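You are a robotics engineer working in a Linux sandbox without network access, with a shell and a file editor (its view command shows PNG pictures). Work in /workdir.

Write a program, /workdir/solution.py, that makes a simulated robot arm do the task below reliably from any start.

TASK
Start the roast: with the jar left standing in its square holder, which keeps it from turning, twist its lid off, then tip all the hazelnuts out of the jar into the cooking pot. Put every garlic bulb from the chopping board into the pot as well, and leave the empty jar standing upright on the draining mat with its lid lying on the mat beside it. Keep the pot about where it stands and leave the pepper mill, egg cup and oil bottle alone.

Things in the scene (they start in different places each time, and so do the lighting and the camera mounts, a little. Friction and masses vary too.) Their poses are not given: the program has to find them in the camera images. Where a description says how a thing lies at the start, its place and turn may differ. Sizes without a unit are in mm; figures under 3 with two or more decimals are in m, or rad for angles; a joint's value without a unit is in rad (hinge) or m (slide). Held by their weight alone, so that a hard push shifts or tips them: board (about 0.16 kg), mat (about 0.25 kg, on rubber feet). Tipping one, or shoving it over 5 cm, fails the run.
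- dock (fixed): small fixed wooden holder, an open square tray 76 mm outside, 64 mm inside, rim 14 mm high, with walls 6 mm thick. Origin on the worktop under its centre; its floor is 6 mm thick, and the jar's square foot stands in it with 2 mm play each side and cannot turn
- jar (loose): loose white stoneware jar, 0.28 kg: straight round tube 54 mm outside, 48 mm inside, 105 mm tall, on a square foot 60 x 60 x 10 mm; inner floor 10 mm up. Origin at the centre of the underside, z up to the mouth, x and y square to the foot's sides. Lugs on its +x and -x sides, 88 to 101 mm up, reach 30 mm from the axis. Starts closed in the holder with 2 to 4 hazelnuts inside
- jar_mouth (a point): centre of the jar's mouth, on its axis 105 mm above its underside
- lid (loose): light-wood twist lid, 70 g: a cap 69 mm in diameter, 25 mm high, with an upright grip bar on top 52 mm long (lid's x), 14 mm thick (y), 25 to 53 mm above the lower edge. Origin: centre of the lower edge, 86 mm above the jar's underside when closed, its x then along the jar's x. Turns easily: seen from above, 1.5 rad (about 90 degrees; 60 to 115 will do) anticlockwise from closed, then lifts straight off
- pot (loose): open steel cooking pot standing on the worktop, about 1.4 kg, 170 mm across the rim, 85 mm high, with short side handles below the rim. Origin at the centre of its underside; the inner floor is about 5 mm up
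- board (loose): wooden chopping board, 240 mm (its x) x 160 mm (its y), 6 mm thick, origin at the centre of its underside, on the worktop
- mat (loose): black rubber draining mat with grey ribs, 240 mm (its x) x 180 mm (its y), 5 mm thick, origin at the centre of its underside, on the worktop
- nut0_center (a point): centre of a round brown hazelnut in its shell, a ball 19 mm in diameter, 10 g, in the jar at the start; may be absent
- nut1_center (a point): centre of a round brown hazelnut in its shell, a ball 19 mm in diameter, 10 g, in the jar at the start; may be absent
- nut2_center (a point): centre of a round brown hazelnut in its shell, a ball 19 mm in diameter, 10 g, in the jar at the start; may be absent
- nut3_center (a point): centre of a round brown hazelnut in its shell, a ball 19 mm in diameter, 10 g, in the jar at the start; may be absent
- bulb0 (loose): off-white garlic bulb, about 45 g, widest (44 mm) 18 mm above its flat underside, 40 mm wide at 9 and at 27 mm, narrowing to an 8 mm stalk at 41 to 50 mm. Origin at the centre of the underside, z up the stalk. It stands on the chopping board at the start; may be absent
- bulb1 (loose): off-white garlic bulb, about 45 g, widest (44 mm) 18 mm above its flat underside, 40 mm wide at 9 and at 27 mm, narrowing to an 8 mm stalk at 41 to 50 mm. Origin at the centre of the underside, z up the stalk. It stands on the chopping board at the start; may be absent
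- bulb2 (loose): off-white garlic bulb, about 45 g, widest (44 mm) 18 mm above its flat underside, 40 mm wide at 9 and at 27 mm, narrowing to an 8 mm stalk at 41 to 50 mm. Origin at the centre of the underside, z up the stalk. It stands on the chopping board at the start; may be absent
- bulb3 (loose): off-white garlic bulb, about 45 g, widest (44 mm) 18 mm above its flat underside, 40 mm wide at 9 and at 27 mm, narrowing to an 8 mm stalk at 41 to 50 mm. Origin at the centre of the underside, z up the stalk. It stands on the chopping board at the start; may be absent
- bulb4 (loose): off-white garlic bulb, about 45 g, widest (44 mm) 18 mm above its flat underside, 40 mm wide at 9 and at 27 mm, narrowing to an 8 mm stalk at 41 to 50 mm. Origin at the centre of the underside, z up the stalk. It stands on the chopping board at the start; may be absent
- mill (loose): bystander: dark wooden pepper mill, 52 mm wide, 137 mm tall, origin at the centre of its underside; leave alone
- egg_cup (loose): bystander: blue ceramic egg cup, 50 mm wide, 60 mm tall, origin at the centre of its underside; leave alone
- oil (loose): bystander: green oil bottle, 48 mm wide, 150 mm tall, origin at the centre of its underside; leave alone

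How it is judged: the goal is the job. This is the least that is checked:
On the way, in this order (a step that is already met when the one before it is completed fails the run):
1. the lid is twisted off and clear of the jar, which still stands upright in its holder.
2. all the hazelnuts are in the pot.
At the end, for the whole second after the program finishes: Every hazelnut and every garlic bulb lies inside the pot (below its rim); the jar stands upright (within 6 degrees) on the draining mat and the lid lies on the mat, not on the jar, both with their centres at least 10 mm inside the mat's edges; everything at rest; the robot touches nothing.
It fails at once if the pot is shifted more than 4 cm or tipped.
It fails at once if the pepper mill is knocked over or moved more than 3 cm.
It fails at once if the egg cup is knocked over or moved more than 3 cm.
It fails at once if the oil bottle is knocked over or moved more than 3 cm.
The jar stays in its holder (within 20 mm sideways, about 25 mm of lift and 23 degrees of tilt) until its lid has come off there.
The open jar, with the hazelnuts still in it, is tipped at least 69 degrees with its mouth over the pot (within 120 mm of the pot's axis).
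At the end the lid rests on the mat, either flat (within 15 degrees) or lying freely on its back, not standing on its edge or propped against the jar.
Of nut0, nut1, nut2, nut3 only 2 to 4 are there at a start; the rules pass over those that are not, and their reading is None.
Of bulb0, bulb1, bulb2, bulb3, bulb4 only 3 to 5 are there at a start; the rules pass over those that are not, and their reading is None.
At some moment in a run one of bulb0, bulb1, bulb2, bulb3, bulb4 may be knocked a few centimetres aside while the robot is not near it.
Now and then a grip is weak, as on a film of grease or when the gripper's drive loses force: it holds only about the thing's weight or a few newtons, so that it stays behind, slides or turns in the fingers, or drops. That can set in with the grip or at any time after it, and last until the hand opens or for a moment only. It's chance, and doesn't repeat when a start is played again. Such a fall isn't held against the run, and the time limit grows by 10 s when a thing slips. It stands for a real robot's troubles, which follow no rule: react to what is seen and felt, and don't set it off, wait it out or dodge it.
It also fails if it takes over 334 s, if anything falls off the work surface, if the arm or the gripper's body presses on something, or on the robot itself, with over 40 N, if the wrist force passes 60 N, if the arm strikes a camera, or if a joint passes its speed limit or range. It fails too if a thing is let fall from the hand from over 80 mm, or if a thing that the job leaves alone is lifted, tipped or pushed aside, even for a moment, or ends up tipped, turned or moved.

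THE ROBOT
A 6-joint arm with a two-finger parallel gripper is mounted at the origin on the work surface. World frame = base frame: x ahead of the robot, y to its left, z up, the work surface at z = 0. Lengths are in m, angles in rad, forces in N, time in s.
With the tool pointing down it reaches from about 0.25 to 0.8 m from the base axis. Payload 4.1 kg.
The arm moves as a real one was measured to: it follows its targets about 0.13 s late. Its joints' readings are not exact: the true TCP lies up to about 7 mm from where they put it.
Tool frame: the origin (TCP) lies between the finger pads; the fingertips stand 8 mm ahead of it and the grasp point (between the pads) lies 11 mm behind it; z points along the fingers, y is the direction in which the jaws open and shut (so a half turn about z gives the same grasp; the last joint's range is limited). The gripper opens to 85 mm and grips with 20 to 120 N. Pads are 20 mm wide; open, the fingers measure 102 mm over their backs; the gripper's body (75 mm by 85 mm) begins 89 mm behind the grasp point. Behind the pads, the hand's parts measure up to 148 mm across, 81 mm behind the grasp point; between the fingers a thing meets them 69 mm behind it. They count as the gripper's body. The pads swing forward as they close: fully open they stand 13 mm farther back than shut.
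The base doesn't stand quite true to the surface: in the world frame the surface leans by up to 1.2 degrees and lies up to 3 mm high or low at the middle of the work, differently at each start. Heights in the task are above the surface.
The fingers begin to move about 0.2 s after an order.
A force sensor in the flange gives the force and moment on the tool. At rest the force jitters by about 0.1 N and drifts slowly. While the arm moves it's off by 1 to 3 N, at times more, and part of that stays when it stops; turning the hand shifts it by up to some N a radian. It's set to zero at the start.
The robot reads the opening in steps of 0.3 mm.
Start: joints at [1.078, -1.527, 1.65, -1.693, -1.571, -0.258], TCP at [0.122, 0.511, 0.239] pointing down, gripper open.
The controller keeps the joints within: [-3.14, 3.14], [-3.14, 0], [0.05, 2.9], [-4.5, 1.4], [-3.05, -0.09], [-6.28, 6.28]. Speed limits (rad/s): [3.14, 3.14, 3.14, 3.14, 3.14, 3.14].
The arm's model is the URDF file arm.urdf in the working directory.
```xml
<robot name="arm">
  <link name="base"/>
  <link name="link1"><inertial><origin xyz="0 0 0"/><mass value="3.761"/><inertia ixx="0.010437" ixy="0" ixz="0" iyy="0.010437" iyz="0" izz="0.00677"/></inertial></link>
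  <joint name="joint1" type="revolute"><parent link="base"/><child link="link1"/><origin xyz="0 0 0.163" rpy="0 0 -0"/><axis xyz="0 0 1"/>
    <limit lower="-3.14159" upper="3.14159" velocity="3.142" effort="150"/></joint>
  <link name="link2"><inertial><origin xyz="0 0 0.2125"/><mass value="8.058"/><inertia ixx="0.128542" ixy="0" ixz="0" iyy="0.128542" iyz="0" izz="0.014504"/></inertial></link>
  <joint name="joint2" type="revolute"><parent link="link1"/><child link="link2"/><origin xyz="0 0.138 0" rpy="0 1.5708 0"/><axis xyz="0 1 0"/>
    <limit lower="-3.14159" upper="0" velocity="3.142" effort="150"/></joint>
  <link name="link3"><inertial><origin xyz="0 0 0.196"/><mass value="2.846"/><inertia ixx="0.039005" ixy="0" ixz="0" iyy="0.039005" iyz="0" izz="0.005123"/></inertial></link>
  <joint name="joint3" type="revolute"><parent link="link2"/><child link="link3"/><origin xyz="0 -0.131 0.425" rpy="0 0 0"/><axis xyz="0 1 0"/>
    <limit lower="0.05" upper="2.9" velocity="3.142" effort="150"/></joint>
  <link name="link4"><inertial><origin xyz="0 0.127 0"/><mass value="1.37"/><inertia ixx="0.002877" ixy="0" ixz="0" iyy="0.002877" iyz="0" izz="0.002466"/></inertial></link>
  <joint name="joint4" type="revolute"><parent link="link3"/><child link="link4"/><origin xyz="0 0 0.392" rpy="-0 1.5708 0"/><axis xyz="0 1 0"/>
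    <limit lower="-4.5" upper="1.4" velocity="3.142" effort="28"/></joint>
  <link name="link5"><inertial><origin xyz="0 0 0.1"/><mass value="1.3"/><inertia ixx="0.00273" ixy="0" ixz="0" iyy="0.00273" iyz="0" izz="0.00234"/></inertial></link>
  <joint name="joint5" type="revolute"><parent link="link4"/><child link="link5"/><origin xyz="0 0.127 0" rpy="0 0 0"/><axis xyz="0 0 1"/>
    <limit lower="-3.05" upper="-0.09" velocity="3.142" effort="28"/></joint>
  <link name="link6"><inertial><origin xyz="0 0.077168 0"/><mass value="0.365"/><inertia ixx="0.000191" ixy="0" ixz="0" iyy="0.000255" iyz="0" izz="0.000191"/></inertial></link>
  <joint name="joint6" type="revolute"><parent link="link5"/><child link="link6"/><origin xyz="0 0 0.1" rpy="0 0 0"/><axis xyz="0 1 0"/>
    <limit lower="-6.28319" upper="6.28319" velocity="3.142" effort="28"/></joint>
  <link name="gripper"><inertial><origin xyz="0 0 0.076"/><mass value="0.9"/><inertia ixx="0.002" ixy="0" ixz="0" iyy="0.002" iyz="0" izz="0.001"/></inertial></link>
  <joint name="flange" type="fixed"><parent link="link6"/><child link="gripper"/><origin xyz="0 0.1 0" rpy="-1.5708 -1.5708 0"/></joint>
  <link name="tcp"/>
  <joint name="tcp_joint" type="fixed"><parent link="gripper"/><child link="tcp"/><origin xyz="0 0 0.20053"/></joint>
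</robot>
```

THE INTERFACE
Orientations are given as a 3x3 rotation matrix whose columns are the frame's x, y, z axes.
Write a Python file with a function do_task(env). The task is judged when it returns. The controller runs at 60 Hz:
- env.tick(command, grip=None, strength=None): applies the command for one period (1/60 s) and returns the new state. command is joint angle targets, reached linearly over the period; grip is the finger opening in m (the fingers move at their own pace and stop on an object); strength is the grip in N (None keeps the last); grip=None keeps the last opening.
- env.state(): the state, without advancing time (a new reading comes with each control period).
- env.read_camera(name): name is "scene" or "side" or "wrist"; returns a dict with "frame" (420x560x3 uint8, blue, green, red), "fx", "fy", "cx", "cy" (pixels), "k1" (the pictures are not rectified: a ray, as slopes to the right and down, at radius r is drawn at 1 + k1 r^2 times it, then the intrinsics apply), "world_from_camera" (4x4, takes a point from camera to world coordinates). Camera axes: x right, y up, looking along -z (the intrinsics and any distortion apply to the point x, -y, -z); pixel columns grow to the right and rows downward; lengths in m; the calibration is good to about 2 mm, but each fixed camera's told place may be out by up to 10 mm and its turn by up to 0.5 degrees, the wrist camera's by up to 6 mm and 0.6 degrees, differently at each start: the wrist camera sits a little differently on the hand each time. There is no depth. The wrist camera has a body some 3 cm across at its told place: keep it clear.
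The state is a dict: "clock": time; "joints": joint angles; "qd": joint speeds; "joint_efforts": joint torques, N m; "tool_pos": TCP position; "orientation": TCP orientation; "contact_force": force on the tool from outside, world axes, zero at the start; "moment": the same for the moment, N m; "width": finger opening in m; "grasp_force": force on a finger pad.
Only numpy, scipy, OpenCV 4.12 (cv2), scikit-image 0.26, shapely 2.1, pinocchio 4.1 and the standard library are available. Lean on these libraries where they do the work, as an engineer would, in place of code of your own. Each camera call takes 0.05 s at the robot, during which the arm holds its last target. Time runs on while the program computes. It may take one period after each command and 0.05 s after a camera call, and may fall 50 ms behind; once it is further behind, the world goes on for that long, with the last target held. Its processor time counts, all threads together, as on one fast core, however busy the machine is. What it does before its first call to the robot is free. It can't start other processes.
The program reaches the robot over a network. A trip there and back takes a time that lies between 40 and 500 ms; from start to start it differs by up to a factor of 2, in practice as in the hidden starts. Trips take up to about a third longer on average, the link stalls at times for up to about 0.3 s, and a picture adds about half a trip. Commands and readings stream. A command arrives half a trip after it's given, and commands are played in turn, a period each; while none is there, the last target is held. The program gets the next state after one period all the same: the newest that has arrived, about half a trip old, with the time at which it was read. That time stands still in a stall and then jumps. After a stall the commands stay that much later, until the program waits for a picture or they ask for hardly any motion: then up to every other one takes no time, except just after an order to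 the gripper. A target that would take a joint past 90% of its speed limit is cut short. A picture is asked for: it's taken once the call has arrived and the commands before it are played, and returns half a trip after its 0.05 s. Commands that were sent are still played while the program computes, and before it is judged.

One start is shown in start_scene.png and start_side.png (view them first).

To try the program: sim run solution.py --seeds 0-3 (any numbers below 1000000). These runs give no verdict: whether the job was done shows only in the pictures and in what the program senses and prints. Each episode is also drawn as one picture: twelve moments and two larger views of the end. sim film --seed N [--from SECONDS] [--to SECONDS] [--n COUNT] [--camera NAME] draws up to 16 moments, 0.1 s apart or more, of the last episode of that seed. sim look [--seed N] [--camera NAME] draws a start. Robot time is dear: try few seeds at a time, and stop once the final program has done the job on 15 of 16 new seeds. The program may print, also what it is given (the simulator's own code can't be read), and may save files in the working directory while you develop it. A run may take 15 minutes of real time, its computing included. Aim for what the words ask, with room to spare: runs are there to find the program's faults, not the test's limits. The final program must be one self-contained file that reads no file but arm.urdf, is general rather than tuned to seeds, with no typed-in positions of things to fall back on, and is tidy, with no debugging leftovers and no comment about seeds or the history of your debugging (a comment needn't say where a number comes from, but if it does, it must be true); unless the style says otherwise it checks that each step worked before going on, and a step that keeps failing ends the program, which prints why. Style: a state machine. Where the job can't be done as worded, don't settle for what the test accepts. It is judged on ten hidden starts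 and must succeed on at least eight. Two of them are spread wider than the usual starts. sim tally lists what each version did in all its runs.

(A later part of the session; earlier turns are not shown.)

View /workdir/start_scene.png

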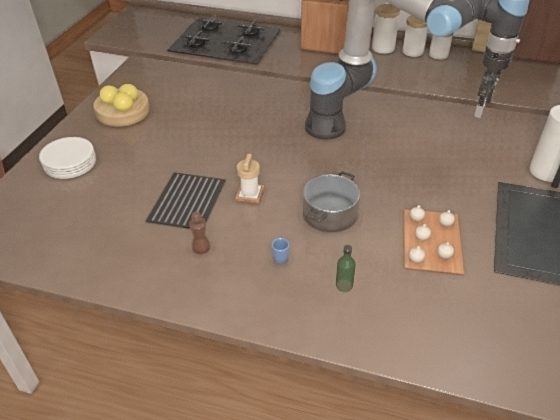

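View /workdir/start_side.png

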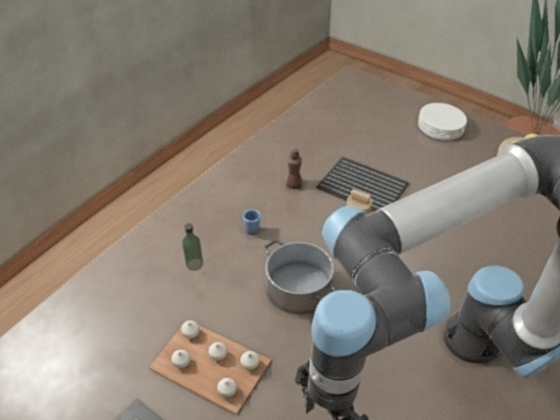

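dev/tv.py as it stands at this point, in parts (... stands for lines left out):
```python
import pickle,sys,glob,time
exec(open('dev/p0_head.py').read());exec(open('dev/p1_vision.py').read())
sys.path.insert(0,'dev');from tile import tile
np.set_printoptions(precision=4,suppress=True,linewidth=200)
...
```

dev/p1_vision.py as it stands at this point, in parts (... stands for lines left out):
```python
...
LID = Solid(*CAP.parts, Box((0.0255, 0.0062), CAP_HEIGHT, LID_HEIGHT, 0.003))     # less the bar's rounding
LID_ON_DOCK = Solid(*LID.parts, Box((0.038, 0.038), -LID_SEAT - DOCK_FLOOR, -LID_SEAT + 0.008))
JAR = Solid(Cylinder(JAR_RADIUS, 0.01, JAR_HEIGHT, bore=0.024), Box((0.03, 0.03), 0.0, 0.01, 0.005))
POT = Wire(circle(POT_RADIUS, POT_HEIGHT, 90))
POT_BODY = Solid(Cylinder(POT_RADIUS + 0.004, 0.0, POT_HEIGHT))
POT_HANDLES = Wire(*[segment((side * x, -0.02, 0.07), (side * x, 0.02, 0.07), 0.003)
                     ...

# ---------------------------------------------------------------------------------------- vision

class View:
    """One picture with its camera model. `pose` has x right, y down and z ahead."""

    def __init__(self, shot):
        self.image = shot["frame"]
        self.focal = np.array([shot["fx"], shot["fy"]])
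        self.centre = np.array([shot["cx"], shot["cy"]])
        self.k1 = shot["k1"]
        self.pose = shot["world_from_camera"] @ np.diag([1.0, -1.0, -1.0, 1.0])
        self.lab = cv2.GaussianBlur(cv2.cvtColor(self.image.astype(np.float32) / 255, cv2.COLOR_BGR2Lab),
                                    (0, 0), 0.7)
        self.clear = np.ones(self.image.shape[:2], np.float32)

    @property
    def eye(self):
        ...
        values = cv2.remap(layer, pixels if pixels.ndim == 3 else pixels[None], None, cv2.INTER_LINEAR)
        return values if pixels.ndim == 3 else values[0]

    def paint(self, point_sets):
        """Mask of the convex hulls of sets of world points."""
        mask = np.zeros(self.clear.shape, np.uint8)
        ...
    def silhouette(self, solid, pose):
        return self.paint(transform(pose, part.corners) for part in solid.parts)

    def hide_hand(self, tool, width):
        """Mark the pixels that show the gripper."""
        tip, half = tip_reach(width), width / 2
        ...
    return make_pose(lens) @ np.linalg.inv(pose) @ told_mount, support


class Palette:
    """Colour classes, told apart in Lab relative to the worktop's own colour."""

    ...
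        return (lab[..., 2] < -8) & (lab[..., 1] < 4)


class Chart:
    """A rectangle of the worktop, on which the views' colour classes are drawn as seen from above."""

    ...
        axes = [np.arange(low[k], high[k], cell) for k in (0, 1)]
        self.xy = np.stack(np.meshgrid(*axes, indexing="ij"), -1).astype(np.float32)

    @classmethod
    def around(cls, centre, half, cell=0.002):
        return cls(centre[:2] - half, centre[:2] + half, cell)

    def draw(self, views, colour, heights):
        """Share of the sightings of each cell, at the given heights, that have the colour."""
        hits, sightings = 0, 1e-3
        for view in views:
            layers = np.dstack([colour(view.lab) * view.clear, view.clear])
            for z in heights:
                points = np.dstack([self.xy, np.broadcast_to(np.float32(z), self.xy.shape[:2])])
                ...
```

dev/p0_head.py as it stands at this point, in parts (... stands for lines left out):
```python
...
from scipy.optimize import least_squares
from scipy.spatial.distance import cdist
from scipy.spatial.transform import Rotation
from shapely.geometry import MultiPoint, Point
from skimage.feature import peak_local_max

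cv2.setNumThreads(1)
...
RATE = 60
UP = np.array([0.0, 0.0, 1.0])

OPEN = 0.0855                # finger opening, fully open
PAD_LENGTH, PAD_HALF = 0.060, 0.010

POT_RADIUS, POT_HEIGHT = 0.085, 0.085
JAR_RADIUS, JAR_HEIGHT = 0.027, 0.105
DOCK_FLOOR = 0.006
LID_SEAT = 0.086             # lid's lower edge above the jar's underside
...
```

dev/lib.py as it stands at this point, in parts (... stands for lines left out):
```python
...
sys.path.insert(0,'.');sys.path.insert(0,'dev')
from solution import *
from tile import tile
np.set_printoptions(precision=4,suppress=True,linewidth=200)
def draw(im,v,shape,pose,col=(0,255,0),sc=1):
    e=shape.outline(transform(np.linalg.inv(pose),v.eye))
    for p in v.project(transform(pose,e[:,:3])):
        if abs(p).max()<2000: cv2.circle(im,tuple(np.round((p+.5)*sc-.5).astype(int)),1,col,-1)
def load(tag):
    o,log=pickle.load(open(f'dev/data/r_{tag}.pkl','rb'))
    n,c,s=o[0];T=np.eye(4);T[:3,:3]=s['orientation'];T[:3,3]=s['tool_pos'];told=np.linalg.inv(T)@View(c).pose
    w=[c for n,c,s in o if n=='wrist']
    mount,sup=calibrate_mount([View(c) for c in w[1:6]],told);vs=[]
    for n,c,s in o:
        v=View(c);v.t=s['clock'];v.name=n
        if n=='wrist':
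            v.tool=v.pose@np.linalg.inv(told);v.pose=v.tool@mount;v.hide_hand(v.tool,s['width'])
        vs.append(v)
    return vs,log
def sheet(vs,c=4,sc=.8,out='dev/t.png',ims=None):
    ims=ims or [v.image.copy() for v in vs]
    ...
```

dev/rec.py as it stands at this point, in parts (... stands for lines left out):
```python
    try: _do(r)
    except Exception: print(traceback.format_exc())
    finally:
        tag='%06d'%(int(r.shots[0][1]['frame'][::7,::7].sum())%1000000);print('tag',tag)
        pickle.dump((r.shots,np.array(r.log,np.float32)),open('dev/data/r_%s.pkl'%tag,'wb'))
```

```bash
cd /workdir; python - <<'E'
s=open('dev/p1_vision.py').read()
a=s.index("class Palette:");b=s.index("class Chart:")
s=s[:a]+'''# Colour classes: masks of a view, told apart in Lab relative to the worktop's own colour.

Lab = namedtuple("Lab", "light red yellow")


def worktop_colour(views):
    return Lab(*np.median(np.vstack([view.lab[view.clear > 0][::9] for view in views]), axis=0))


def is_board(px, top):
    return (px.red > top.red + 4) & (px.yellow > top.yellow + 5)


def is_lid(px, top):
    return (px.yellow - px.red > top.yellow - top.red + 6) & (px.red > -4) & (px.yellow > top.yellow + 4)


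def is_mat(px, top):
    rubber = cv2.morphologyEx(px.light, cv2.MORPH_OPEN, np.ones((7, 7), np.uint8))
    dark = (rubber < 0.75 * top.light) & (px.red < 0.6 * top.red) & (px.yellow < 0.5 * top.yellow)
    ribs = dark & (px.light - rubber > 12)
    return dark & (cv2.blur(ribs.astype(np.float32), (25, 25)) > 0.05)


def is_steel(px, top):
    return (px.yellow < 0.5 * top.yellow) & ~is_mat(px, top)


def is_white(px, top):
    return (px.light > 0.9 * top.light) & (px.red < 0.4 * top.red + 2) & (px.yellow < 0.6 * top.yellow + 4)


def is_brown(px, top):
    return (px.light < top.light) & (px.red > top.red + 2) & (px.yellow > 2) & (px.red > 0.8 * px.yellow)


def is_shell(px, top):
    """A hazelnut against the neutral inside of the jar or the pot, lit or in shadow."""
    return (px.red + px.yellow > 0.16 * px.light) & (px.red > 0.08 * px.light) & (px.yellow > 1)


def is_green(px, top):
    return (px.red < -5) & (px.yellow < 25)


def is_blue(px, top):
    return (px.yellow < -8) & (px.red < 4)


'''+s[b:]
s=s.replace("np.dstack([colour(view.lab) * view.clear, view.clear])","np.dstack([view.mask(colour) * view.clear, view.clear])")
s=s.replace("""        self.clear = np.ones(self.image.shape[:2], np.float32)
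""","""        self.clear = np.ones(self.lab.shape[:2], np.float32)     # 0 where something blocks the sight
        self.worktop = None
""")
s=s.replace("""        self.image = shot["frame"]
""","").replace("self.image.astype(","shot[\"frame\"].astype(")
s=s.replace("""    def paint(self, point_sets):""","""    def mask(self, colour):
        return colour(Lab(*cv2.split(self.lab)), self.worktop).astype(np.float32)

    def elbow_room(self, point):
        \"\"\"How many pixels lie between a point and the nearest border or blocked pixel.\"\"\"
        room = cv2.distanceTransform(np.pad(self.clear[1:-1, 1:-1], 1).astype(np.uint8), cv2.DIST_L2, 3)
        return self.sample(room, self.project(point))[0]

    def paint(self, point_sets):""")
a=s.index("    def hide_hand");b=s.index("def trace")
s=s[:a]+'''    def hide(self, mask):
        self.clear = self.clear * (1 - cv2.dilate(mask, np.ones((5, 5), np.uint8)))

    def hide_hand(self, tool, width, holding):
        """Block the gripper's pixels. A held thing covers the pads' faces, so those are left clear."""
        tip, half = tip_reach(width), width / 2
        parts = [grid((-0.02, 0.015), (-0.04, 0.04), (-0.14, -0.099))]
        for side in ((1, -1, 1), (1, 1, 1)):
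            pad = grid((0.009 if holding else -0.01, 0.01), (half + 0.001, half + 0.008), (tip - 0.075, tip))
            finger = grid((-0.006, 0.006), (half + 0.006, half + 0.017), (tip - 0.075, tip - 0.04))
            knuckle = np.vstack([grid((0.0, 0.016), (half, half + 0.04), [tip - 0.08]),
                                 grid((0.0, 0.018), (0.012, half + 0.04), [-0.125])])
            parts += [pad * side, finger * side, knuckle * side]
        self.hide(self.paint(transform(tool, part) for part in parts))


'''+s[b:]
s=s.replace("POT = Wire(","MOUTH = Wire(circle(JAR_RADIUS, JAR_HEIGHT), circle(0.024, JAR_HEIGHT))\nPOT = Wire(")
s=s.replace("""    @classmethod
    def around""","""    @classmethod
    def whole(cls):
        return cls((0.0, -0.8), (0.92, 0.8), 0.004)

    @classmethod
    def around""")
s+='''def best_view(views, point):
    return max(views, key=lambda view: view.elbow_room(point))


def best_yaw(views, shape, pose):
    """`pose` turned about the vertical to where a shape with half-turn symmetry matches best."""
    return max((make_pose(pose[:3, 3], yaw) for yaw in np.arange(0, np.pi, 0.04)),
               key=lambda turned: edge_score(views, shape, turned, 2))


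def find_slab(views, name, shape, half, colour):
    chart = Chart.whole()
    score, xy, yaw = chart.rectangle(chart.draw(views, colour, [MAT_TOP]), half)
    if score < 0.35:
        raise StepFailed(f"the {name} is not to be seen")
    return fit_pose(views, shape, make_pose([*xy, 0.0], yaw), LEVEL)[0]


def find_round(views, chart, shape, radius, colour, base, height, count=6):
    """Round things whose origin is `base` up and that show their `radius` at `height` above that.

    Returns (pose, support) pairs within the arm's reach, best first.
    """
    fits = []
    for xy in chart.discs(chart.draw(views, colour, [base + height]), radius, 0.3, count):
        if 0.2 < np.hypot(*xy) < REACH:
            view = best_view(views, np.array([*xy, base + height]))
            spread = LEVEL if radius > 0.03 else [0.005, 0.005, 0.001] + LEVEL[3:]
            fits.append(fit_pose([view], shape, make_pose([*xy, base]), spread))
    return sorted(fits, key=lambda fit: -fit[1])


def find_column(views, colour, height):
    """Where an upright thing of one colour stands, or None."""
    chart = Chart.whole()
    votes = cv2.GaussianBlur(chart.draw(views, colour, np.linspace(0.1, 0.8, 4) * height), (0, 0), 2)
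    return chart.xy[np.unravel_index(votes.argmax(), votes.shape)] if votes.max() > 0.25 else None


def count_nuts(view, centre, radius):
    """Hazelnuts on a round floor, from the area they cover."""
    chart = Chart.around(centre, radius, 0.001)
    inside = np.linalg.norm(chart.xy - centre[:2], axis=2) < radius
    shells = (chart.draw([view], is_shell, [centre[2] + NUT_RADIUS]) > 0.5) & inside
    shells = cv2.morphologyEx(shells.astype(np.uint8), cv2.MORPH_OPEN,
                              cv2.getStructuringElement(cv2.MORPH_ELLIPSE, (9, 9)))
    areas = cv2.connectedComponentsWithStats(shells)[2][1:, cv2.CC_STAT_AREA] * chart.cell ** 2
    return int(np.floor(areas / (np.pi * NUT_RADIUS ** 2) * 0.9 + 0.65).sum())


'''
s=s.replace("class View:",'''# How far off a thing that stands on the worktop may be from a first guess: see `fit_pose`.
LEVEL = [0.008, 0.008, 0.008, 0.005, 0.005, 0.08]


class View:''')
open('dev/p1_vision.py','w').write(s)

s=open('dev/p0_head.py').read()
s=s.replace("OPEN = 0.0855 ","REACH = 0.8\nOPEN = 0.0855 ").replace("POT_RADIUS, POT_HEIGHT = 0.085, 0.085","POT_RADIUS, POT_HEIGHT, POT_FLOOR = 0.085, 0.085, 0.005").replace("JAR_RADIUS, JAR_HEIGHT = 0.027, 0.105","JAR_RADIUS, JAR_HEIGHT, JAR_FLOOR = 0.027, 0.105, 0.010")
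s=s.replace("from shapely.geometry import MultiPoint, Point\n","")
open('dev/p0_head.py','w').write(s)

s=open('dev/p2_motion.py').read()
s=s.replace("6 + int(total * pace * 12)","6 + int(total * pace * 20)").replace("for _ in range(15):","for _ in range(25):")
s=s.replace('''    def plan(self, hand''','''    def postures(self, hands):
        """Joint angles, elbow up, for a series of hand poses; None if one is out of reach."""
        azimuth = bearing(hands[0]) - 0.3
        path = [np.array([azimuth, -1.5, 1.8, -1.87, -np.pi / 2, wrap(azimuth - hands[0][3])])]
        for hand in hands:
            path.append(self.solve(hand, path[-1]))
            if path[-1] is None:
                return None
        return path[1:]

    def plan(self, hand''')
s=s.replace("""        steps = int(distance / 0.002 * self.reaction_time * RATE) + 1
        rest = self.wrench()[:3]
        touched = False
        for step in range(1, steps + int(self.reaction_time * RATE)):
            state = self.tick(start + (goal - start) * min(1.0, step / steps))
""","""        steps = int(distance / CREEP_OVERSHOOT * self.reaction_time * RATE) + 1
        rest = self.wrench()[:3]
        touched, step, stale = False, 0, 0
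        while step < steps + self.reaction_time * RATE:
            step += stale < 4       # stand still while the link stalls
            clock = self.state["clock"]
            state = self.tick(start + (goal - start) * min(1.0, step / steps))
            stale = stale + 1 if state["clock"] == clock else 0
""")
s=s.replace("Plan = namedtuple(","CREEP_OVERSHOOT = 0.0016     # how far a guarded move may run on before the arm reacts\n\nPlan = namedtuple(")
s=s.replace("""        view.hide_hand(tool, self.width)
""","""        view.hide_hand(tool, self.width, holding=self.opening == 0)
        view.worktop = self.worktop
""").replace("        self.picture_times = []\n","        self.picture_times = []\n        self.worktop = None\n")
s=s.replace('''    def look(self):
        return self.calibrated(self.shot("wrist"))
''','''    def look(self):
        return self.calibrated(self.shot("wrist"))

    def look_at_hand(self):
        """A wrist view whose world is the tool frame."""
        view = self.look()
        view.pose = self.mount
        return view
''')
open('dev/p2_motion.py','w').write(s)
E
cat > dev/p3_job.py <<'E'
# ------------------------------------------------------------------------------------------- job

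ROOM = 0.02                  # gap kept to other things on the way, where the ends of a move allow it
MAX_TILT = np.radians(72)

TWIST = 1.53
JAR_GRIP_HEIGHT = 0.062      # below the lugs and above the jar's centre of mass
JAR_GRIP_DEPTH = -0.019      # tool z at which the jar's axis crosses the pads
JAR_SLANT = np.radians(50)   # between the fingers and the jar's axis: leaves the mouth free to pour
POUR_PITCH = np.radians(115)

BYSTANDERS = {"pepper mill": (is_brown, 0.026, 0.137), "egg cup": (is_blue, 0.025, 0.06),
              "oil bottle": (is_green, 0.024, 0.15)}

# What the hand holds: its pose in the tool frame, and the finger opening when it was gripped.
Load = namedtuple("Load", "name shape pose width")

# A garlic bulb or a hazelnut that has yet to go into the pot.
Piece = namedtuple("Piece", "name shape centre")

# A way to do a step: a cost and the hand poses it passes through.
Option = namedtuple("Option", "cost hands")


def yaws(count):
    return np.arange(count) * 2 * np.pi / count


def slant(load):
    """The pitch of a load's axis, towards the hand's heading, when the fingers point straight down."""
    return np.arctan2(load.pose[0, 2], -load.pose[2, 2])


class World:
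    """What is known about the things on the worktop."""

    def __init__(self):
        self.mat = self.board = self.pot = self.dock = self.jar = self.lid = None
        self.bystanders = []
        self.pieces = []
        self.in_pot = []         # centres of the bulbs in the pot
        self.plane = np.zeros(3)

    def level(self):
        """Fit the worktop's plane to the things that stand on it."""
        feet = np.array([pose[:3, 3] for pose in (self.mat, self.board, self.pot, self.dock)])
        rows = np.column_stack([feet[:, :2] - feet[:, :2].mean(0), np.ones(4)])
        slope_x, slope_y, height = np.linalg.solve(rows.T @ rows + np.diag([0.02, 0.02, 0]), rows.T @ feet[:, 2])
        self.plane = np.array([slope_x, slope_y, height - feet[:, :2].mean(0) @ (slope_x, slope_y)])

    def ground(self, points):
        return points[..., :2] @ self.plane[:2] + self.plane[2]

    @staticmethod
    def inset(slab, half, point):
        """How far inside the edges of the mat or the board a point lies."""
        return np.min(half - np.abs((point[:2] - slab[:2, 3]) @ slab[:2, :2]))

    def surface(self, point):
        """Height of what a thing at this place rests on."""
        for slab, half, top in ((self.mat, MAT_HALF, MAT_TOP), (self.board, BOARD_HALF, BOARD_TOP)):
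            if self.inset(slab, half, point) > 0:
                return slab[2, 3] + top + (point[:2] - slab[:2, 3]) @ self.plane[:2]
        if np.linalg.norm(point[:2] - self.pot[:2, 3]) < POT_RADIUS:
            return self.pot[2, 3] + POT_FLOOR
        return self.ground(point)

    def rests_on_mat(self, pose):
        return (self.inset(self.mat, MAT_HALF, pose[:3, 3]) > 0.025
                and pose[2, 3] < self.surface(pose[:3, 3]) + (0.012 if lean(pose) < 0.3 else 0.07))

    def jar_done(self):
        return lean(self.jar) < 0.15 and self.rests_on_mat(self.jar)

    def lid_done(self):
        return not 0.2 < lean(self.lid) < 2.1 and self.rests_on_mat(self.lid)

    def lid_seated(self):
        offset = self.lid[:3, 3] - transform(self.dock, (DOCK_FLOOR + LID_SEAT) * UP)
        return lean(self.lid) < 0.1 and np.linalg.norm(offset) < 0.008

    def obstacles(self, but=None):
        """Everything that stands up from the worktop, `but` for the jar, the lid or a piece."""
        x, y, z = self.pot[:3, 3]
        found = [Obstacle(x, y, POT_RADIUS - 0.006, POT_RADIUS + 0.002, z + POT_HEIGHT),
                 Obstacle(*self.dock[:2, 3], 0, 0.05, self.dock[2, 3] + 0.014), *self.bystanders]
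        found += [Obstacle(*p[:2], 0, 0.02, p[2])
                  for p in transform(self.pot, grid((-0.105, 0.105), (-0.014, 0.014), [0.078]))]
        for name, pose, discs in (("jar", self.jar, [(0.005, 0.04, 0.005), (0.05, 0.03, 0), (0.105, 0.03, 0)]),
                                  ("lid", self.lid, [(CAP_HEIGHT, LID_RADIUS, 0), (LID_HEIGHT, 0.026, 0)])):
            if but != name:
                for height, radius, extra in discs:
                    x, y, z = transform(pose, height * UP)
                    found.append(Obstacle(x, y, 0, radius, z + extra + radius * np.sin(lean(pose))))
        for piece in self.pieces:
            if piece is not but:
                (x, y, z), radius = piece.centre, piece.shape.radius
                found += [Obstacle(x, y, 0, radius, z + 0.7 * radius), Obstacle(x, y, 0, 0.008, z + 1.5 * radius)]
        return found


class State(Enum):
    SURVEY = auto()
    FIND_LID = auto()
    GRIP_LID = auto()
    TWIST_LID = auto()
    LIFT_LID = auto()
    PLACE_LID = auto()
    FIND_JAR = auto()
    GRIP_JAR = auto()
    POUR = auto()
    PLACE_JAR = auto()
    CHECK_POT = auto()
    PICK_PIECE = auto()
    PUT_IN_POT = auto()
    INSPECT = auto()
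    DONE = auto()


class Job:
    """The state machine. Each state is the method of its name: it acts, checks the outcome and
    returns the next state, or raises StepFailed."""

    MAX_FAILURES = 5
    MAX_VISITS = 30

    # Where a failed state leads: (with an empty hand, with something still held).
    FALLBACK = {
        State.SURVEY: (State.SURVEY,) * 2,
        **dict.fromkeys([State.FIND_LID, State.GRIP_LID, State.TWIST_LID, State.LIFT_LID, State.PLACE_LID],
                        (State.FIND_LID, State.PLACE_LID)),
        **dict.fromkeys([State.FIND_JAR, State.GRIP_JAR, State.POUR, State.PLACE_JAR],
                        (State.FIND_JAR, State.PLACE_JAR)),
        **dict.fromkeys([State.CHECK_POT, State.PICK_PIECE, State.PUT_IN_POT],
                        (State.PICK_PIECE, State.PUT_IN_POT)),
        State.INSPECT: (State.INSPECT,) * 2,
    }

    def __init__(self, env):
        self.kinematics = Kinematics()
        self.robot = Robot(env, self.kinematics)
        self.world = World()
        self.load = None
        self.closed_yaw = None       # of the lid's bar
        self.twist_left = TWIST
        self.nuts_at_start = None
        self.nuts_in_jar = 0
        self.nuts_missing = 0
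        self.look_alikes = []        # places where a supposed piece turned out to be none

    def run(self):
        state, visits, failures = State.SURVEY, Counter(), Counter()
        while state is not State.DONE:
            visits[state] += 1
            if visits[state] > self.MAX_VISITS:
                return self.report(f"giving up: {state.name} comes round again and again")
            try:
                state = getattr(self, state.name.lower())()
            except StepFailed as why:
                failures[state] += 1
                self.report(f"{state.name} failed: {why}")
                if failures[state] >= self.MAX_FAILURES:
                    return self.report(f"giving up: {state.name} keeps failing")
                if self.load is None:
                    self.withdraw()
                state = self.FALLBACK[state][self.load is not None]
        self.robot.wait(0.5)
        return self.report("done")

    def report(self, text):
        print(f"[{self.robot.state['clock']:5.1f} s] {text}")

    # ---- moving

    def gaps(self, path, width, but):
        """Along a path of joint angles: the gaps to things and to the worktop at each step, and
        the least gap within the robot itself."""
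        carried = self.kinematics.gripper_spheres(width, self.robot.mount[:3, 3])
        centres, radii = self.kinematics.sweep(path, carried)
        within = self.kinematics.self_clearance(centres[::3], radii)
        centres, radii = centres[:, :-3], radii[:-3]        # the base stands on the worktop
        if self.load:
            skin = np.array([transform(tool_pose(self.kinematics.hand(joints)) @ self.load.pose,
                                       self.load.shape.skin) for joints in path])
            centres, radii = np.hstack([centres, skin]), np.concatenate([radii, np.zeros(skin.shape[1])])
            but = self.load.name
        floor = centres[..., 2] - self.world.ground(centres) - radii - np.where(radii > 0.012, 0.015, 0)
        return obstacle_clearance(centres, radii, self.world.obstacles(but)), floor.min(1), within

    def route(self, goal, pace, but=None):
        """The lowest clear way to a hand pose: up, across and down. None if there is none."""
        start = self.robot.hand
        turn = wrap(goal[3] - bearing(goal) - start[3] + bearing(start))
        for long_way, rise in itertools.product((False, True), (0, 0.02, 0.04, 0.07, 0.1, 0.14, 0.2, 0.28)):
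            z = max(start[2], goal[2]) + rise
            up, over = (shifted(end, (z - end[2]) * UP) for end in (start, goal))
            goals = [up, over, goal]
            if long_way:
                azimuth, radius = (bearing(up) + bearing(over)) / 2, (np.hypot(*up[:2]) + np.hypot(*over[:2])) / 2
                yaw = azimuth + start[3] - bearing(start) + turn / 2 + np.pi
                goals.insert(1, np.array([*(radius * heading(azimuth) + z * UP), yaw, (up[4] + over[4]) / 2]))
            plan = self.kinematics.plan(start, self.robot.joints, goals, pace)
            if plan is not None:
                things, floor, within = self.gaps(plan.joints, self.robot.width, but)
                # Near either end a gap may be as small as it is there, but it has to grow from there.
                near = [np.linalg.norm(plan.hands[:, :2] - end[:2], axis=1) for end in (start, goal)]
                if within > 0.01 and all((gap > np.minimum(ROOM, np.minimum(
                        gap[0] + 0.1 * near[0], gap[-1] + 0.1 * near[1])) - 0.003).all() for gap in (things, floor)):
                    return plan
        return None

    def lost_load(self, state):
        return self.load is not None and state["width"] < 0.6 * self.load.width

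    def execute(self, plan, force=35.0):
        """Play a plan, watching for a dropped load and for anything in the way."""
        rest = self.robot.state["contact_force"].copy()
        finished = self.robot.follow(
            plan, lambda state: self.lost_load(state) or np.linalg.norm(state["contact_force"] - rest) > force)
        self.require_load()
        if not finished:
            raise StepFailed("the hand met something in its way")

    def require_load(self):
        """If the load is gone, note where to look for it and fail the step."""
        if self.lost_load(self.robot.state):
            load, self.load = self.load, None
            point = (tool_pose(self.kinematics.hand(self.robot.stop_joints)) @ load.pose)[:3, 3]
            point[2] = self.world.surface(point)
            if load.name in ("jar", "lid"):
                setattr(self.world, load.name, make_pose(point))
            else:
                self.world.pieces.append(Piece(load.name, load.shape, point + load.shape.radius * UP))
            raise StepFailed(f"the {load.name} slipped out of the hand")

    def move(self, *goals, pace=1.0, force=35.0):
        """Move through hand poses that are already known to be clear."""
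        plan = self.kinematics.plan(self.robot.hand, self.robot.joints, goals, pace)
        if plan is None:
            raise StepFailed("a move is out of reach")
        self.execute(plan, force)

    def begin(self, options, width, what, but=None, pace=1.0):
        """Go to the start of the best option that is reachable and clear; returns its hand poses."""
        ranked, now = [], self.robot.hand
        for cost, hands in options:
            path = self.kinematics.postures(hands)
            if path is None:
                continue
            things, floor, within = self.gaps(path, width, but)
            gap = min(things.min(), within - 0.01)
            if gap > 0 and floor.min() > 0:
                turn = wrap(hands[0][3] - bearing(hands[0]) - now[3] + bearing(now))
                unseen = max(abs(bearing(backed_off(hand, 0.3))) for hand in hands) - SURVEY_BEARINGS.max()
                cost += 4 * (1 - min(gap / 0.035, 1)) ** 2 + 0.12 * abs(turn) + 4 * max(unseen, 0)
                ranked.append((cost, hands))
        for _, hands in sorted(ranked, key=lambda item: item[0])[:12]:
            plan = self.route(hands[0], pace)
            if plan is not None:
                self.execute(plan)
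                return hands
        raise StepFailed(f"there is no clear way to {what}")

    def withdraw(self):
        """Open an empty hand and back it away."""
        self.robot.grip(max(self.robot.opening, 0.06))
        if self.robot.hand[2] < 0.2:
            plan = self.kinematics.plan(self.robot.hand, self.robot.joints, [backed_off(self.robot.hand, 0.07)], 0.7)
            if plan is not None:
                self.robot.follow(plan)

    # ---- seeing

    def look_down(self, point, height, offset=0.0):
        """A view from `height` straight above a point, or from `offset` to its side."""
        eye = point + height * UP + offset * heading(bearing(point) + np.pi / 2)
        options = []
        for turn, tilt in itertools.product(yaws(8), (0.12, 0.3)):
            yaw = bearing(point) + turn
            lens = transform(tool_pose([0, 0, 0, yaw, tilt]), self.robot.mount[:3, 3])
            options.append(Option(tilt + 0.03 * abs(wrap(turn)), [np.array([*(eye - lens), yaw, tilt])]))
        self.robot.preshape(OPEN)
        self.begin(options, OPEN, "a viewpoint")
        return self.robot.look()

    def sweep(self):
        """Wrist pictures from high above the whole work area."""
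        self.robot.preshape(OPEN)
        hands = [np.array([*(0.41 * heading(b) + 0.43 * UP), b, 0.34]) for b in SURVEY_BEARINGS]
        if bearing(self.robot.hand) < 0:
            hands.reverse()
        shots = []
        for hand in hands:
            self.move(shifted(self.robot.hand, max(0, 0.3 - self.robot.hand[2]) * UP), hand)
            shots.append(self.robot.shot("wrist"))
        return shots

    def measure(self, name, shape, guess):
        """Refine a large thing's pose from straight above it."""
        pose, support = fit_pose([self.look_down(guess[:3, 3], 0.42)], shape, guess, LEVEL, (16, 10, 6, 3, 2))
        if support < 0.5:
            raise StepFailed(f"the {name} is not where it seemed to be")
        return make_pose(pose[:3, 3], bearing(pose[:3, 0]))

    def see_upright_lid(self, views, guess):
        """The lid's pose if it lies flat near `guess`, else None."""
        point = guess[:3, 3]
        fits = find_round(views, Chart.around(point, 0.07), CAP, LID_RADIUS, is_lid, point[2], CAP_HEIGHT, 1)
        if not fits:
            return None
        pose, support = fit_pose(views, CAP, fits[0][0], LEVEL, (4, 3, 2))
        if support < 0.6 or lean(pose) > 0.06 or abs(pose[2, 3] - point[2]) > 0.014:
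            return None
        return best_yaw(views, LID, pose)

    def see_upright_jar(self, view, guess):
        """The jar's pose if it stands near `guess`, else None."""
        shifts = grid(*[np.arange(-0.02, 0.021, 0.002)] * 2, [0.0])
        (pose, support), = search_pose([view], MOUTH, [guess], shifts, [0.003, 0.003, 0.002, 0.003, 0.003, 0.001])
        pose = make_pose(pose[:3, 3], bearing(guess[:3, 0]))
        return pose if support > 0.5 and abs(pose[2, 3] - guess[2, 3]) < 0.012 else None

    def search(self, name, shape, colour, near):
        """Find the jar or the lid in whatever pose it came to rest, first round a given place."""
        def places():
            yield near
            views, chart = [self.robot.calibrated(shot) for shot in self.sweep()], Chart.whole()
            for xy in chart.discs(chart.draw(views, colour, [0.03]), 0.034, 0.25, 5):
                if 0.2 < np.hypot(*xy) < REACH:
                    yield np.array([*xy, self.world.surface(xy)])
            yield self.world.pot[:3, 3]

        for place in places():
            place = np.array([*place[:2], self.world.ground(place)])
            views = [self.look_down(place, 0.44, offset) for offset in (-0.07, 0.07)]
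            pose = find_fallen(views, shape, colour, place)
            if pose is not None:
                self.report(f"found the {name}, leaning {np.degrees(lean(pose)):.0f} degrees")
                return pose
        raise StepFailed(f"the {name} is nowhere to be seen")

    def find_pieces(self, views, chart):
        """Bulbs, and hazelnuts if any are missing, that lie outside the pot."""
        world = self.world
        for view in views:
            for solid, pose in ((POT_BODY, world.pot), (JAR, world.jar), (LID, world.lid)):
                view.hide(view.silhouette(solid, pose))
        kinds = [("bulb", BULB, is_white, BULB_WAIST)] + [("hazelnut", NUT, is_brown, NUT_RADIUS)] * (self.nuts_missing > 0)
        taken = [(o.x, o.y) for o in world.bystanders] + [world.jar[:2, 3]]
        pieces = []
        for name, shape, colour, waist in kinds:
            base = world.ground(chart.xy.mean((0, 1))) + BOARD_TOP + waist
            for pose, support in find_round(views, chart, shape, shape.radius, colour, base, 0.0, 12):
                centre = pose[:3, 3]
                # Slide the sighting along its ray to the height at which the piece rests there.
                ray = centre - best_view(views, centre).eye
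                centre = centre + ray * (world.surface(centre) + waist - centre[2]) / ray[2]
                if support > 0.5 and cdist([centre[:2]], taken).min() > 0.03:
                    pieces.append(Piece(name, shape, centre))
        return pieces

    def load_has_moved(self):
        """Measure the pose of the jar or the lid in the hand; returns whether it has slipped there."""
        load, view = self.load, self.robot.look_at_hand()
        self.require_load()
        shape = CAP if load.name == "lid" else JAR
        pose = find_in_hand(view, shape, load.pose)
        self.load = load._replace(pose=pose)
        return np.linalg.norm(transform(pose, shape.skin) - transform(load.pose, shape.skin), axis=1).max() > 0.008

    # ---- handling

    def grasp(self, name, shape, pose, hand, strength, widths):
        """Move in, close the fingers and check that they hold something of the right size."""
        self.move(hand, pace=0.5, force=12.0)
        width = self.robot.grip(0.0, strength)
        if not widths[0] < width < widths[1]:
            raise StepFailed(f"the fingers closed to {width * 1000:.0f} mm, which is not the {name}")
        self.load = Load(name, shape, np.linalg.inv(self.robot.tool) @ pose, width)

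    def release(self, opening=OPEN):
        """Open the fingers and note where the load now is."""
        load, self.load = self.load, None
        if load.name in ("jar", "lid"):
            setattr(self.world, load.name, self.robot.tool @ load.pose)
        if self.robot.grip(opening) < load.width + 0.004:
            raise StepFailed("the fingers did not open")

    def hand_for(self, spot, yaw, tilt):
        """The hand pose that has the load's middle over `spot` and its lowest point level with it."""
        skin = transform(tool_pose([0, 0, 0, yaw, tilt]) @ self.load.pose, self.load.shape.skin)
        return np.array([*(spot - [*skin[:, :2].mean(0), skin[:, 2].min()]), yaw, tilt])

    def set_down(self, spots, pitches, pace):
        """Put the load on one of the (cost, x, y) `spots` of the mat, at one of the (cost, pitch) `pitches`."""
        for _ in range(4):
            options = []
            for (spot_cost, *xy), (pitch_cost, pitch) in itertools.product(spots, pitches):
                spot, tilt = transform(self.world.mat, [*xy, 0.0]), wrap(slant(self.load) - pitch)
                spot[2] = self.world.surface(spot) + 0.006
                for yaw in (self.robot.hand[3] + yaws(12)) if abs(tilt) < MAX_TILT else ():
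                    hand = self.hand_for(spot, yaw, tilt)
                    options.append(Option(spot_cost + pitch_cost, [shifted(hand, 0.03 * UP), hand]))
            _, hand = self.begin(options, OPEN, "a place on the mat", pace=pace)
            if not self.load_has_moved():
                break
            self.report(f"the {self.load.name} has shifted in the fingers")
        self.move(hand, pace=0.6, force=10.0)
        touched = self.robot.creep(-0.016 * UP, 5.0)
        self.require_load()
        if not touched:
            self.report(f"the {self.load.name} was not felt to touch the mat")
        self.release()
        self.move(backed_off(self.robot.hand, 0.06), pace=0.7)

    def pouring_hands(self, yaw):
        """Hand poses that tip the jar towards `yaw` above the pot, high enough for it to swing upright."""
        hands = []
        for pitch, height in ((0.0, 0.08), (0.8, 0.08), (1.4, 0.072), (POUR_PITCH, 0.058)):
            tilt = slant(self.load) - pitch
            grip = self.world.pot[:3, 3] - 0.04 * heading(yaw) + (POT_HEIGHT + height) * UP
            hands.append(hand_at(grip, JAR_GRIP_DEPTH, yaw, tilt))
        return hands

    # ---- states

    def survey(self):
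        robot, world = self.robot, self.world
        scene = View(robot.shot("scene"))
        scene.worktop = worktop_colour([scene])
        shots = self.sweep()
        robot.mount, support = calibrate_mount([View(shot) for shot in shots], robot.told_mount)
        if support < 0.5:
            raise StepFailed("the finger pads are not to be made out")
        robot.worktop = worktop_colour([robot.calibrated(shot) for shot in shots])
        views = [robot.calibrated(shot) for shot in shots]

        world.mat = find_slab(views, "mat", MAT, MAT_HALF, is_mat)
        world.board = find_slab(views, "board", BOARD, BOARD_HALF, is_board)
        pots = find_round(views, Chart.whole(), POT, POT_RADIUS, is_steel, 0.0, POT_HEIGHT)
        lids = find_round(views, Chart.whole(), CAP, LID_RADIUS, is_lid, DOCK_FLOOR + LID_SEAT, CAP_HEIGHT)
        if not pots or not lids:
            raise StepFailed("the pot or the jar is not to be seen")
        world.pot = best_yaw([best_view(views, pots[0][0][:3, 3])], POT_HANDLES, pots[0][0])
        self.seat_lid(lids[0][0])
        world.bystanders = []
        for name, (colour, radius, height) in BYSTANDERS.items():
            xy = find_column(views + [scene], colour, height)
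            if xy is None:
                self.report(f"the {name} is not to be seen within reach")
            else:
                world.bystanders.append(Obstacle(*xy, 0, radius + 0.008, world.ground(xy) + height + 0.005))
        world.pieces = self.find_pieces(views, Chart.around(world.board[:3, 3], 0.2, 0.003))

        slabs = {"mat": MAT, "board": BOARD, "pot": POT}
        for name in sorted(slabs, key=lambda name: bearing(getattr(world, name)[:3, 3])):
            setattr(world, name, self.measure(name, slabs[name], getattr(world, name)))
        world.level()
        return State.FIND_LID

    def seat_lid(self, lid):
        """Place the jar and its holder under the closed lid."""
        self.world.lid = lid
        self.world.jar = moved_by(lid, -LID_SEAT * UP)
        self.world.dock = moved_by(lid, -(LID_SEAT + DOCK_FLOOR) * UP)
        self.world.level()

    def find_lid(self):
        world = self.world
        views = [self.look_down(world.lid[:3, 3], 0.3)]
        lid = self.see_upright_lid(views, world.lid)
        if self.closed_yaw is None:
            if lid is None:
                raise StepFailed("the lid is not where it seemed to be")
            self.seat_lid(best_yaw(views, LID_ON_DOCK, lid))
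            self.closed_yaw = bearing(world.lid[:3, 0])
        else:
            world.lid = lid if lid is not None else self.search("lid", LID, is_lid, world.lid[:3, 3])
        return State.FIND_JAR if world.lid_done() else State.GRIP_LID

    def grip_lid(self):
        world, lid = self.world, self.world.lid
        if lean(lid) > 0.25:
            return self.grip_fallen_lid()
        seated = world.lid_seated()
        if seated:
            self.twist_left = TWIST - (wrap(bearing(lid[:3, 0]) - self.closed_yaw - 0.9, np.pi) + 0.9)
        twist = self.twist_left if seated else 0.0

        def bar_hand(lid, yaw):
            return hand_at(transform(lid, (CAP_HEIGHT + 0.007) * UP), tip_reach(BAR_WIDTH), yaw)

        options = []
        for yaw in bearing(lid[:3, 0]) + yaws(2):
            hand = bar_hand(lid, yaw)
            winding = abs(wrap(yaw - bearing(hand)) + twist / 2)
            options.append(Option(0.1 * winding, [shifted(hand, 0.055 * UP), hand, hand + [0, 0, 0, twist, 0]]))
        hover = self.begin(options, 0.04, "the lid", but="lid")[0]
        closer = self.see_upright_lid([self.robot.look()], lid)
        if closer is None:
            raise StepFailed("the lid is not under the hand")
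        lid = world.lid = make_pose(closer[:3, 3], bearing(lid[:3, 0]))
        self.robot.preshape(0.04)
        self.grasp("lid", LID, lid, bar_hand(lid, hover[3]), 40, (0.008, 0.018))
        return State.TWIST_LID if twist > 0.15 else State.LIFT_LID

    def grip_fallen_lid(self):
        """Take a lid that does not lie flat by its cap, if possible so that it can be put down flat."""
        lid = self.world.lid
        centre, options = transform(lid, CAP_HEIGHT / 2 * UP), []
        depth = tip_reach(2 * LID_RADIUS) - 0.008
        headings = yaws(12) if lean(lid) > 2.9 else yaws(2)
        for turn, tilt in itertools.product(headings, np.arange(-0.8, 0.81, 0.2)):
            hand = hand_at(centre, depth, bearing(lid[:3, 2]) + turn, tilt)
            flat = abs(lean(lid) * np.cos(turn) + tilt) < 0.9
            options.append(Option(abs(tilt) + (0 if flat else 1.5), [backed_off(hand, 0.07), hand]))
        _, hand = self.begin(options, OPEN, "the fallen lid", but="lid")
        self.grasp("lid", LID, lid, hand, 40, (0.058, 0.074))
        return State.LIFT_LID

    def twist_lid(self):
        robot = self.robot
        try:
            self.move(robot.hand + [0, 0, 0, self.twist_left, 0], pace=0.5, force=25.0)
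            if robot.width > self.load.width + 0.004:
                raise StepFailed("the bar forced the fingers apart")
        except StepFailed:
            if self.load:
                self.release(0.06)
            raise
        return State.LIFT_LID

    def lift_lid(self):
        self.move(shifted(self.robot.hand, 0.04 * UP), pace=0.4, force=15.0)
        return State.PLACE_LID

    def place_lid(self):
        spots = [(0.0, x, 0.0) for x in (-0.06, 0.06)] + [(0.5, x, y) for x in (-0.07, 0.07) for y in (-0.04, 0.04)]
        self.set_down(spots, [(0.0, 0.0), (2.0, 2.35), (2.0, -2.35)], 0.8)
        return State.FIND_LID

    def find_jar(self):
        world = self.world
        guess = make_pose(world.jar[:3, 3], bearing(world.jar[:3, 0]))
        view = self.look_down(guess[:3, 3], 0.36)
        jar = self.see_upright_jar(view, guess)
        if jar is None:
            jar = self.search("jar", JAR, is_white, guess[:3, 3])
            if lean(jar) < 0.15:
                view = self.look_down(jar[:3, 3], 0.36)
        world.jar = jar
        if lean(jar) < 0.15:
            self.nuts_in_jar = count_nuts(view, transform(jar, JAR_FLOOR * UP), 0.024)
            self.report(f"{self.nuts_in_jar} hazelnuts in the jar")
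            if self.nuts_at_start is None:
                self.nuts_at_start = self.nuts_in_jar = max(self.nuts_in_jar, 2)
        return State.CHECK_POT if world.jar_done() and not self.nuts_in_jar else State.GRIP_JAR

    def grip_jar(self):
        jar, robot = self.world.jar, self.robot
        upright = lean(jar) < 0.15

        def jar_hand(jar, yaw, tilt):
            return hand_at(transform(jar, JAR_GRIP_HEIGHT * UP), JAR_GRIP_DEPTH, yaw, tilt)

        options = []
        if upright:
            # Best with a lug above each pad, where it can catch a jar that slides.
            ways = [(0.4 * abs(np.cos(turn)) + cost, bearing(jar[:3, 0]) + turn, tilt) for turn in yaws(16)
                    for cost, tilt in ((0.0, JAR_SLANT), (4.0, 0.5), (4.5, 0.15))]
        else:
            ways = [(abs(wrap(sign * lean(jar) + tilt) - JAR_SLANT), bearing(sign * jar[:3, 2]), tilt)
                    for sign in (1, -1) for tilt in np.arange(-1.0, 1.01, 0.125)
                    if abs(wrap(sign * lean(jar) + tilt)) < 2.4]
        for cost, yaw, tilt in ways:
            hand = jar_hand(jar, yaw, tilt)
            options.append(Option(cost, [backed_off(hand, 0.07), hand, shifted(hand, 0.06 * UP)]))
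        hand = self.begin(options, OPEN, "the jar", but="jar")[1]
        closer, support = fit_pose([robot.look()], JAR, jar, [0.003] * 3 + [0.01 if upright else 0.04] * 2 + [0.05])
        if support > 0.5:
            jar = self.world.jar = closer
        self.grasp("jar", JAR, jar, jar_hand(jar, *hand[3:]), 80, (0.046, 0.063))

        self.move(shifted(robot.hand, 0.02 * UP), pace=0.5, force=20.0)
        if self.load_has_moved() and upright:
            robot.creep(-0.02 * UP, 5.0)
            self.release()
            raise StepFailed("the jar slid in the fingers")
        can_pour = upright and slant(self.load) - POUR_PITCH > -MAX_TILT
        return State.POUR if self.nuts_in_jar and can_pour else State.PLACE_JAR

    def pour(self):
        options = [Option(0.0, self.pouring_hands(yaw)) for yaw in self.robot.hand[3] + yaws(24)]
        hands = self.begin(options, self.load.width, "pour", pace=0.7)
        for goals, pace in (([], 0), (hands[1:2], 0.7), (hands[2:3], 0.7), (hands[3:], 0.3)):
            if goals:
                self.move(*goals, pace=pace)
            if self.load_has_moved():
                self.move(shifted(self.robot.hand, 0.04 * UP), pace=0.7)
                raise StepFailed("the jar turned in the fingers")
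        self.move(hands[2], hands[1], hands[0], pace=0.9)
        return State.PLACE_JAR

    def place_jar(self):
        spots = [(abs(x) * 5 + abs(y) * 10, x, y) for x in (-0.07, -0.04, 0.04, 0.07) for y in (-0.04, 0.0, 0.04)
                 if np.linalg.norm(transform(self.world.mat, [x, y, 0])[:2] - self.world.lid[:2, 3]) > 0.095]
        self.set_down(spots, [(0.0, 0.0), (6.0, np.pi / 2), (6.0, -np.pi / 2)], 0.7)
        return State.FIND_JAR

    def check_pot(self):
        world = self.world
        view = self.look_down(world.pot[:3, 3], 0.36)
        pot, support = fit_pose([view], POT, world.pot, [0.008, 0.008, 0.002, 0.005, 0.005, 0.001])
        if support > 0.5:
            world.pot = make_pose(pot[:3, 3], bearing(world.pot[:3, 0]))
        floor = transform(world.pot, POT_FLOOR * UP)
        if not world.in_pot:
            nuts = count_nuts(view, floor, POT_RADIUS - 0.008)
            self.nuts_missing = max(0, self.nuts_at_start - nuts)
            self.report(f"{nuts} hazelnuts in the pot")
        return State.PICK_PIECE

    def pick_piece(self):
        world, robot = self.world, self.robot
        if not world.pieces:
            return State.INSPECT

        def room(piece):
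            return obstacle_clearance(piece.centre[None, None], np.zeros(1), world.obstacles(piece))[0]

        def piece_hand(piece, yaw, tilt):
            above = piece.centre[2] - world.surface(piece.centre)
            return hand_at(piece.centre, tip_reach(2 * piece.shape.radius) - 0.6 * above + 0.01 * tilt, yaw, tilt)

        piece = max(world.pieces, key=room)
        opening = 2 * piece.shape.radius + 0.02
        options = []
        for yaw, tilt in itertools.product(robot.hand[3] + yaws(24), (0.0, 0.4)):
            hand = piece_hand(piece, yaw, tilt)
            options.append(Option(3 * tilt, [backed_off(hand, 0.085), backed_off(hand, 0.02), hand]))
        robot.preshape(OPEN)
        hand = self.begin(options, opening, f"a {piece.name}", but=piece)[-1]

        view = robot.look()
        in_sight = [other for other in world.pieces if other is piece or (
            np.linalg.norm(other.centre - piece.centre) < 0.09 and view.elbow_room(other.centre) > 35)]
        seen = self.find_pieces([view], Chart.around(piece.centre, 0.14))
        world.pieces = seen + [other for other in world.pieces if not any(other is one for one in in_sight)
                               and all(np.linalg.norm(other.centre - one.centre) > 0.025 for one in seen)]
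        target = min(seen, key=lambda one: np.linalg.norm(one.centre - piece.centre), default=None)
        if target is None or np.linalg.norm(target.centre - piece.centre) > 0.012:
            self.report(f"the {piece.name} is not where it was last seen")
            self.look_alikes.append(piece.centre)
            return State.PICK_PIECE

        robot.preshape(opening)
        size = 2 * target.shape.radius
        self.grasp(target.name, target.shape, make_pose(target.centre), piece_hand(target, *hand[3:]), 40,
                   (0.65 * size, 1.2 * size))
        world.pieces = [other for other in world.pieces if other is not target]
        self.move(backed_off(robot.hand, 0.05), pace=0.8)
        return State.PUT_IN_POT

    def put_in_pot(self):
        world, load = self.world, self.load
        opening = load.width + 0.016
        spots = [transform(world.pot, 0.044 * heading(a) + (POT_FLOOR + 0.02) * UP) for a in yaws(10)]
        free = [min([np.linalg.norm((spot - other)[:2]) for other in world.in_pot] + [0.05]) for spot in spots]
        options = []
        for spot, gap in zip(spots, free):
            if gap > max(free) - 0.002:
                for yaw in bearing(spot - world.pot[:3, 3]) + yaws(2):
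                    hand = self.hand_for(spot, yaw, 0.0)
                    options.append(Option(0.0, [shifted(hand, 0.09 * UP), hand]))
        above, hand = self.begin(options, opening, "the pot", pace=0.9)
        self.move(hand, pace=0.6, force=8.0)
        if load.name == "bulb":
            world.in_pot.append(transform(self.robot.tool @ load.pose, np.zeros(3)))
        else:
            self.nuts_missing -= 1
        self.release(opening)
        self.move(above)
        return State.CHECK_POT

    def inspect(self):
        world = self.world
        views = [self.robot.calibrated(shot) for shot in self.sweep()]
        for name, shape, state in (("lid", CAP, State.FIND_LID), ("jar", MOUTH, State.FIND_JAR)):
            pose = getattr(world, name)
            seen, support = fit_pose([best_view(views, pose[:3, 3])], shape, pose, LEVEL, (10, 6, 3, 2))
            if support < 0.4 or world.inset(world.mat, MAT_HALF, seen[:3, 3]) < 0.015:
                self.report(f"the {name} may have moved")
                return state
        world.pieces = [piece for piece in self.find_pieces(views, Chart.whole())
                        if sum(np.linalg.norm(piece.centre - place) < 0.015 for place in self.look_alikes) < 2]
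        if world.pieces:
            return State.PICK_PIECE
        if self.nuts_missing > 0:
            self.report(f"{self.nuts_missing} hazelnuts were seen neither in the pot nor beside it")
        return State.DONE


def do_task(env):
    Job(env).run()
E
python - <<'E'
s=open('dev/p3_job.py').read()
s=s.replace("TWIST = 1.53","SURVEY_BEARINGS = np.radians([56, 28, 0, -28, -56])\n\nTWIST = 1.53")
open('dev/p3_job.py','w').write(s)
s=open('dev/p2_motion.py').read()
s=s.replace("""            stopped = stopped or bool(stop and stop(state))
""","""            if not stopped:
                stopped, self.stop_joints = bool(stop and stop(state)), state["joints"]
""").replace("""        self.joints = np.array(self.state["joints"])
""","""        self.joints = np.array(self.state["joints"])
        self.stop_joints = self.joints       # where the arm was when its last plan ended or was cut short
""")
open('dev/p2_motion.py','w').write(s)
s=open('dev/p1_vision.py').read()
s+='''def find_in_hand(view, shape, expected):
    """Pose in the tool frame of a held thing, which can slide between the pads and turn about their axis."""
    spread = [0.004, 0.001, 0.004, 0.01, 0.08, 0.01]
    pose, support = fit_pose([view], shape, expected, spread)
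    if support > 0.62:
        return pose
    grip = make_pose([0, 0, -0.02])
    turned = [grip @ make_pose(np.zeros(3), 0, pitch) @ np.linalg.inv(grip) @ expected
              for pitch in np.radians(np.arange(-132, 133, 6))]
    shifts = grid(np.arange(-0.03, 0.031, 0.003), [0.0], np.arange(-0.028, 0.04, 0.004))
    fits = search_pose([view], shape, turned, shifts, spread, 12)
    return max(fits + [(pose, support + 0.12)], key=lambda fit: fit[1])[0]


def find_fallen(views, shape, colour, place):
    """Pose of a solid that lies in any attitude on or above the worktop round `place`, or None."""
    middle = shape.skin.mean(0)
    centres = place + grid(*[np.arange(-0.17, 0.171, 0.005)] * 2, np.arange(0.02, 0.14, 0.012))
    for view in views:
        filled = cv2.blur(view.mask(colour), (31, 31))
        centres = centres[view.sample(filled, view.project(centres).reshape(-1, 1, 2))[:, 0] > 0.5]
    return None


'''
open('dev/p1_vision.py','w').write(s)
s=open('dev/lib.py').read()
s=s.replace("v=View(c);v.t=","v=View(c);v.image=c['frame'];v.t=").replace("v.hide_hand(v.tool,s['width'])","v.hide_hand(v.tool,s['width'],s['width']<.08)")
s=s.replace("    return vs,log","    top=worktop_colour([v for v in vs if v.name=='wrist'][1:6])\n    for v in vs: v.worktop=top if v.name=='wrist' else worktop_colour([v])\n    return vs,log")
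open('dev/lib.py','w').write(s)
s=open('dev/rec.py').read()
s=s.replace("    r=Rec()\n","""    r=Rec()
    np.set_printoptions(precision=4,suppress=True,linewidth=200)
    trail=[]
    def wrapstate(name):
        f=getattr(Job,name)
        def g(self):
            trail.append('%s@%.0f'%(name,self.robot.state['clock']));r.job=self;return f(self)
        setattr(Job,name,g)
    for st in State:
        if st is not State.DONE: wrapstate(st.name.lower())
""").replace("print('tag',tag)","print('tag',tag,' '.join(trail))").replace("'wb'))","'wb'))\n        w=r.job.world;pickle.dump({k:(v if k not in('pieces','bystanders') else [tuple(x[-1]) if k=='pieces' else tuple(x) for x in v]) for k,v in vars(w).items()},open('dev/data/w_%s.pkl'%tag,'wb'))")
open('dev/rec.py','w').write(s)
E
sh dev/build.sh; python -c "import solution" && sim run dev/run.py --seeds 0
```

```text
seed 0: ran (44.5 s, 1.83 s of it while the program computed)
  peaks (forces smoothed over 0.04 s; joint_speed as a share of its limit): {'wrist_N': 16.36, 'joint_speed': 0.39}
  printed:
    [ 29.9 s] the lid has shifted in the fingers
    Traceback (most recent call last):
      File "/workdir/dev/run.py", line 1582, in do_task
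        try: _do(r)
             ~~~^^^
      File "/workdir/dev/run.py", line 1559, in do_task
        Job(env).run()
        ~~~~~~~~~~~~^^
      File "/workdir/dev/run.py", line 1013, in run
        state = getattr(self, state.name.lower())()
      File "/workdir/dev/run.py", line 1578, in g
        trail.append('%s@%.0f'%(name,self.robot.state['clock']));r.job=self;return f(self)
                                                                                   ~^^^^^^
      File "/workdir/dev/run.py", line 1403, in find_jar
        jar = self.search("jar", JAR, is_white, guess[:3, 3])
      File "/workdir/dev/run.py", line 1191, in search
        pose = find_fallen(views, shape, colour, place)
      File "/workdir/dev/run.py", line 574, in find_fallen
        centres = centres[view.sample(filled, view.project(centres).reshape(-1, 1, 2))[:, 0] > 0.5]
                          ~~~~~~~~~~~^^^^^^^^^^^^^^^^^^^^^^^^^^^^^^^^^^^^^^^^^^^^^^^^^
      File "/workdir/dev/run.py", line 248, in sample
        values = cv2.remap(layer, pixels if pixels.ndim == 3 else pixels[None], None, cv2.INTER_LINEAR)
    cv2.error: OpenCV(4.12.0) /io/opencv/modules/imgproc/src/imgwarp.cpp:1713: error: (-215:Assertion failed) dst.cols < SHRT_MAX && dst.rows < SHRT_MAX && src.cols < SHRT_MAX && src.rows < SHRT_MAX in function 'remap'
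    
    
    tag 785750 survey@0 find_lid@17 grip_lid@19 twist_lid@23 lift_lid@26 place_lid@27 find_lid@37 find_jar@38
seed 0 drawn, picture: /workdir/pics/film_19_0.png
1 run
```

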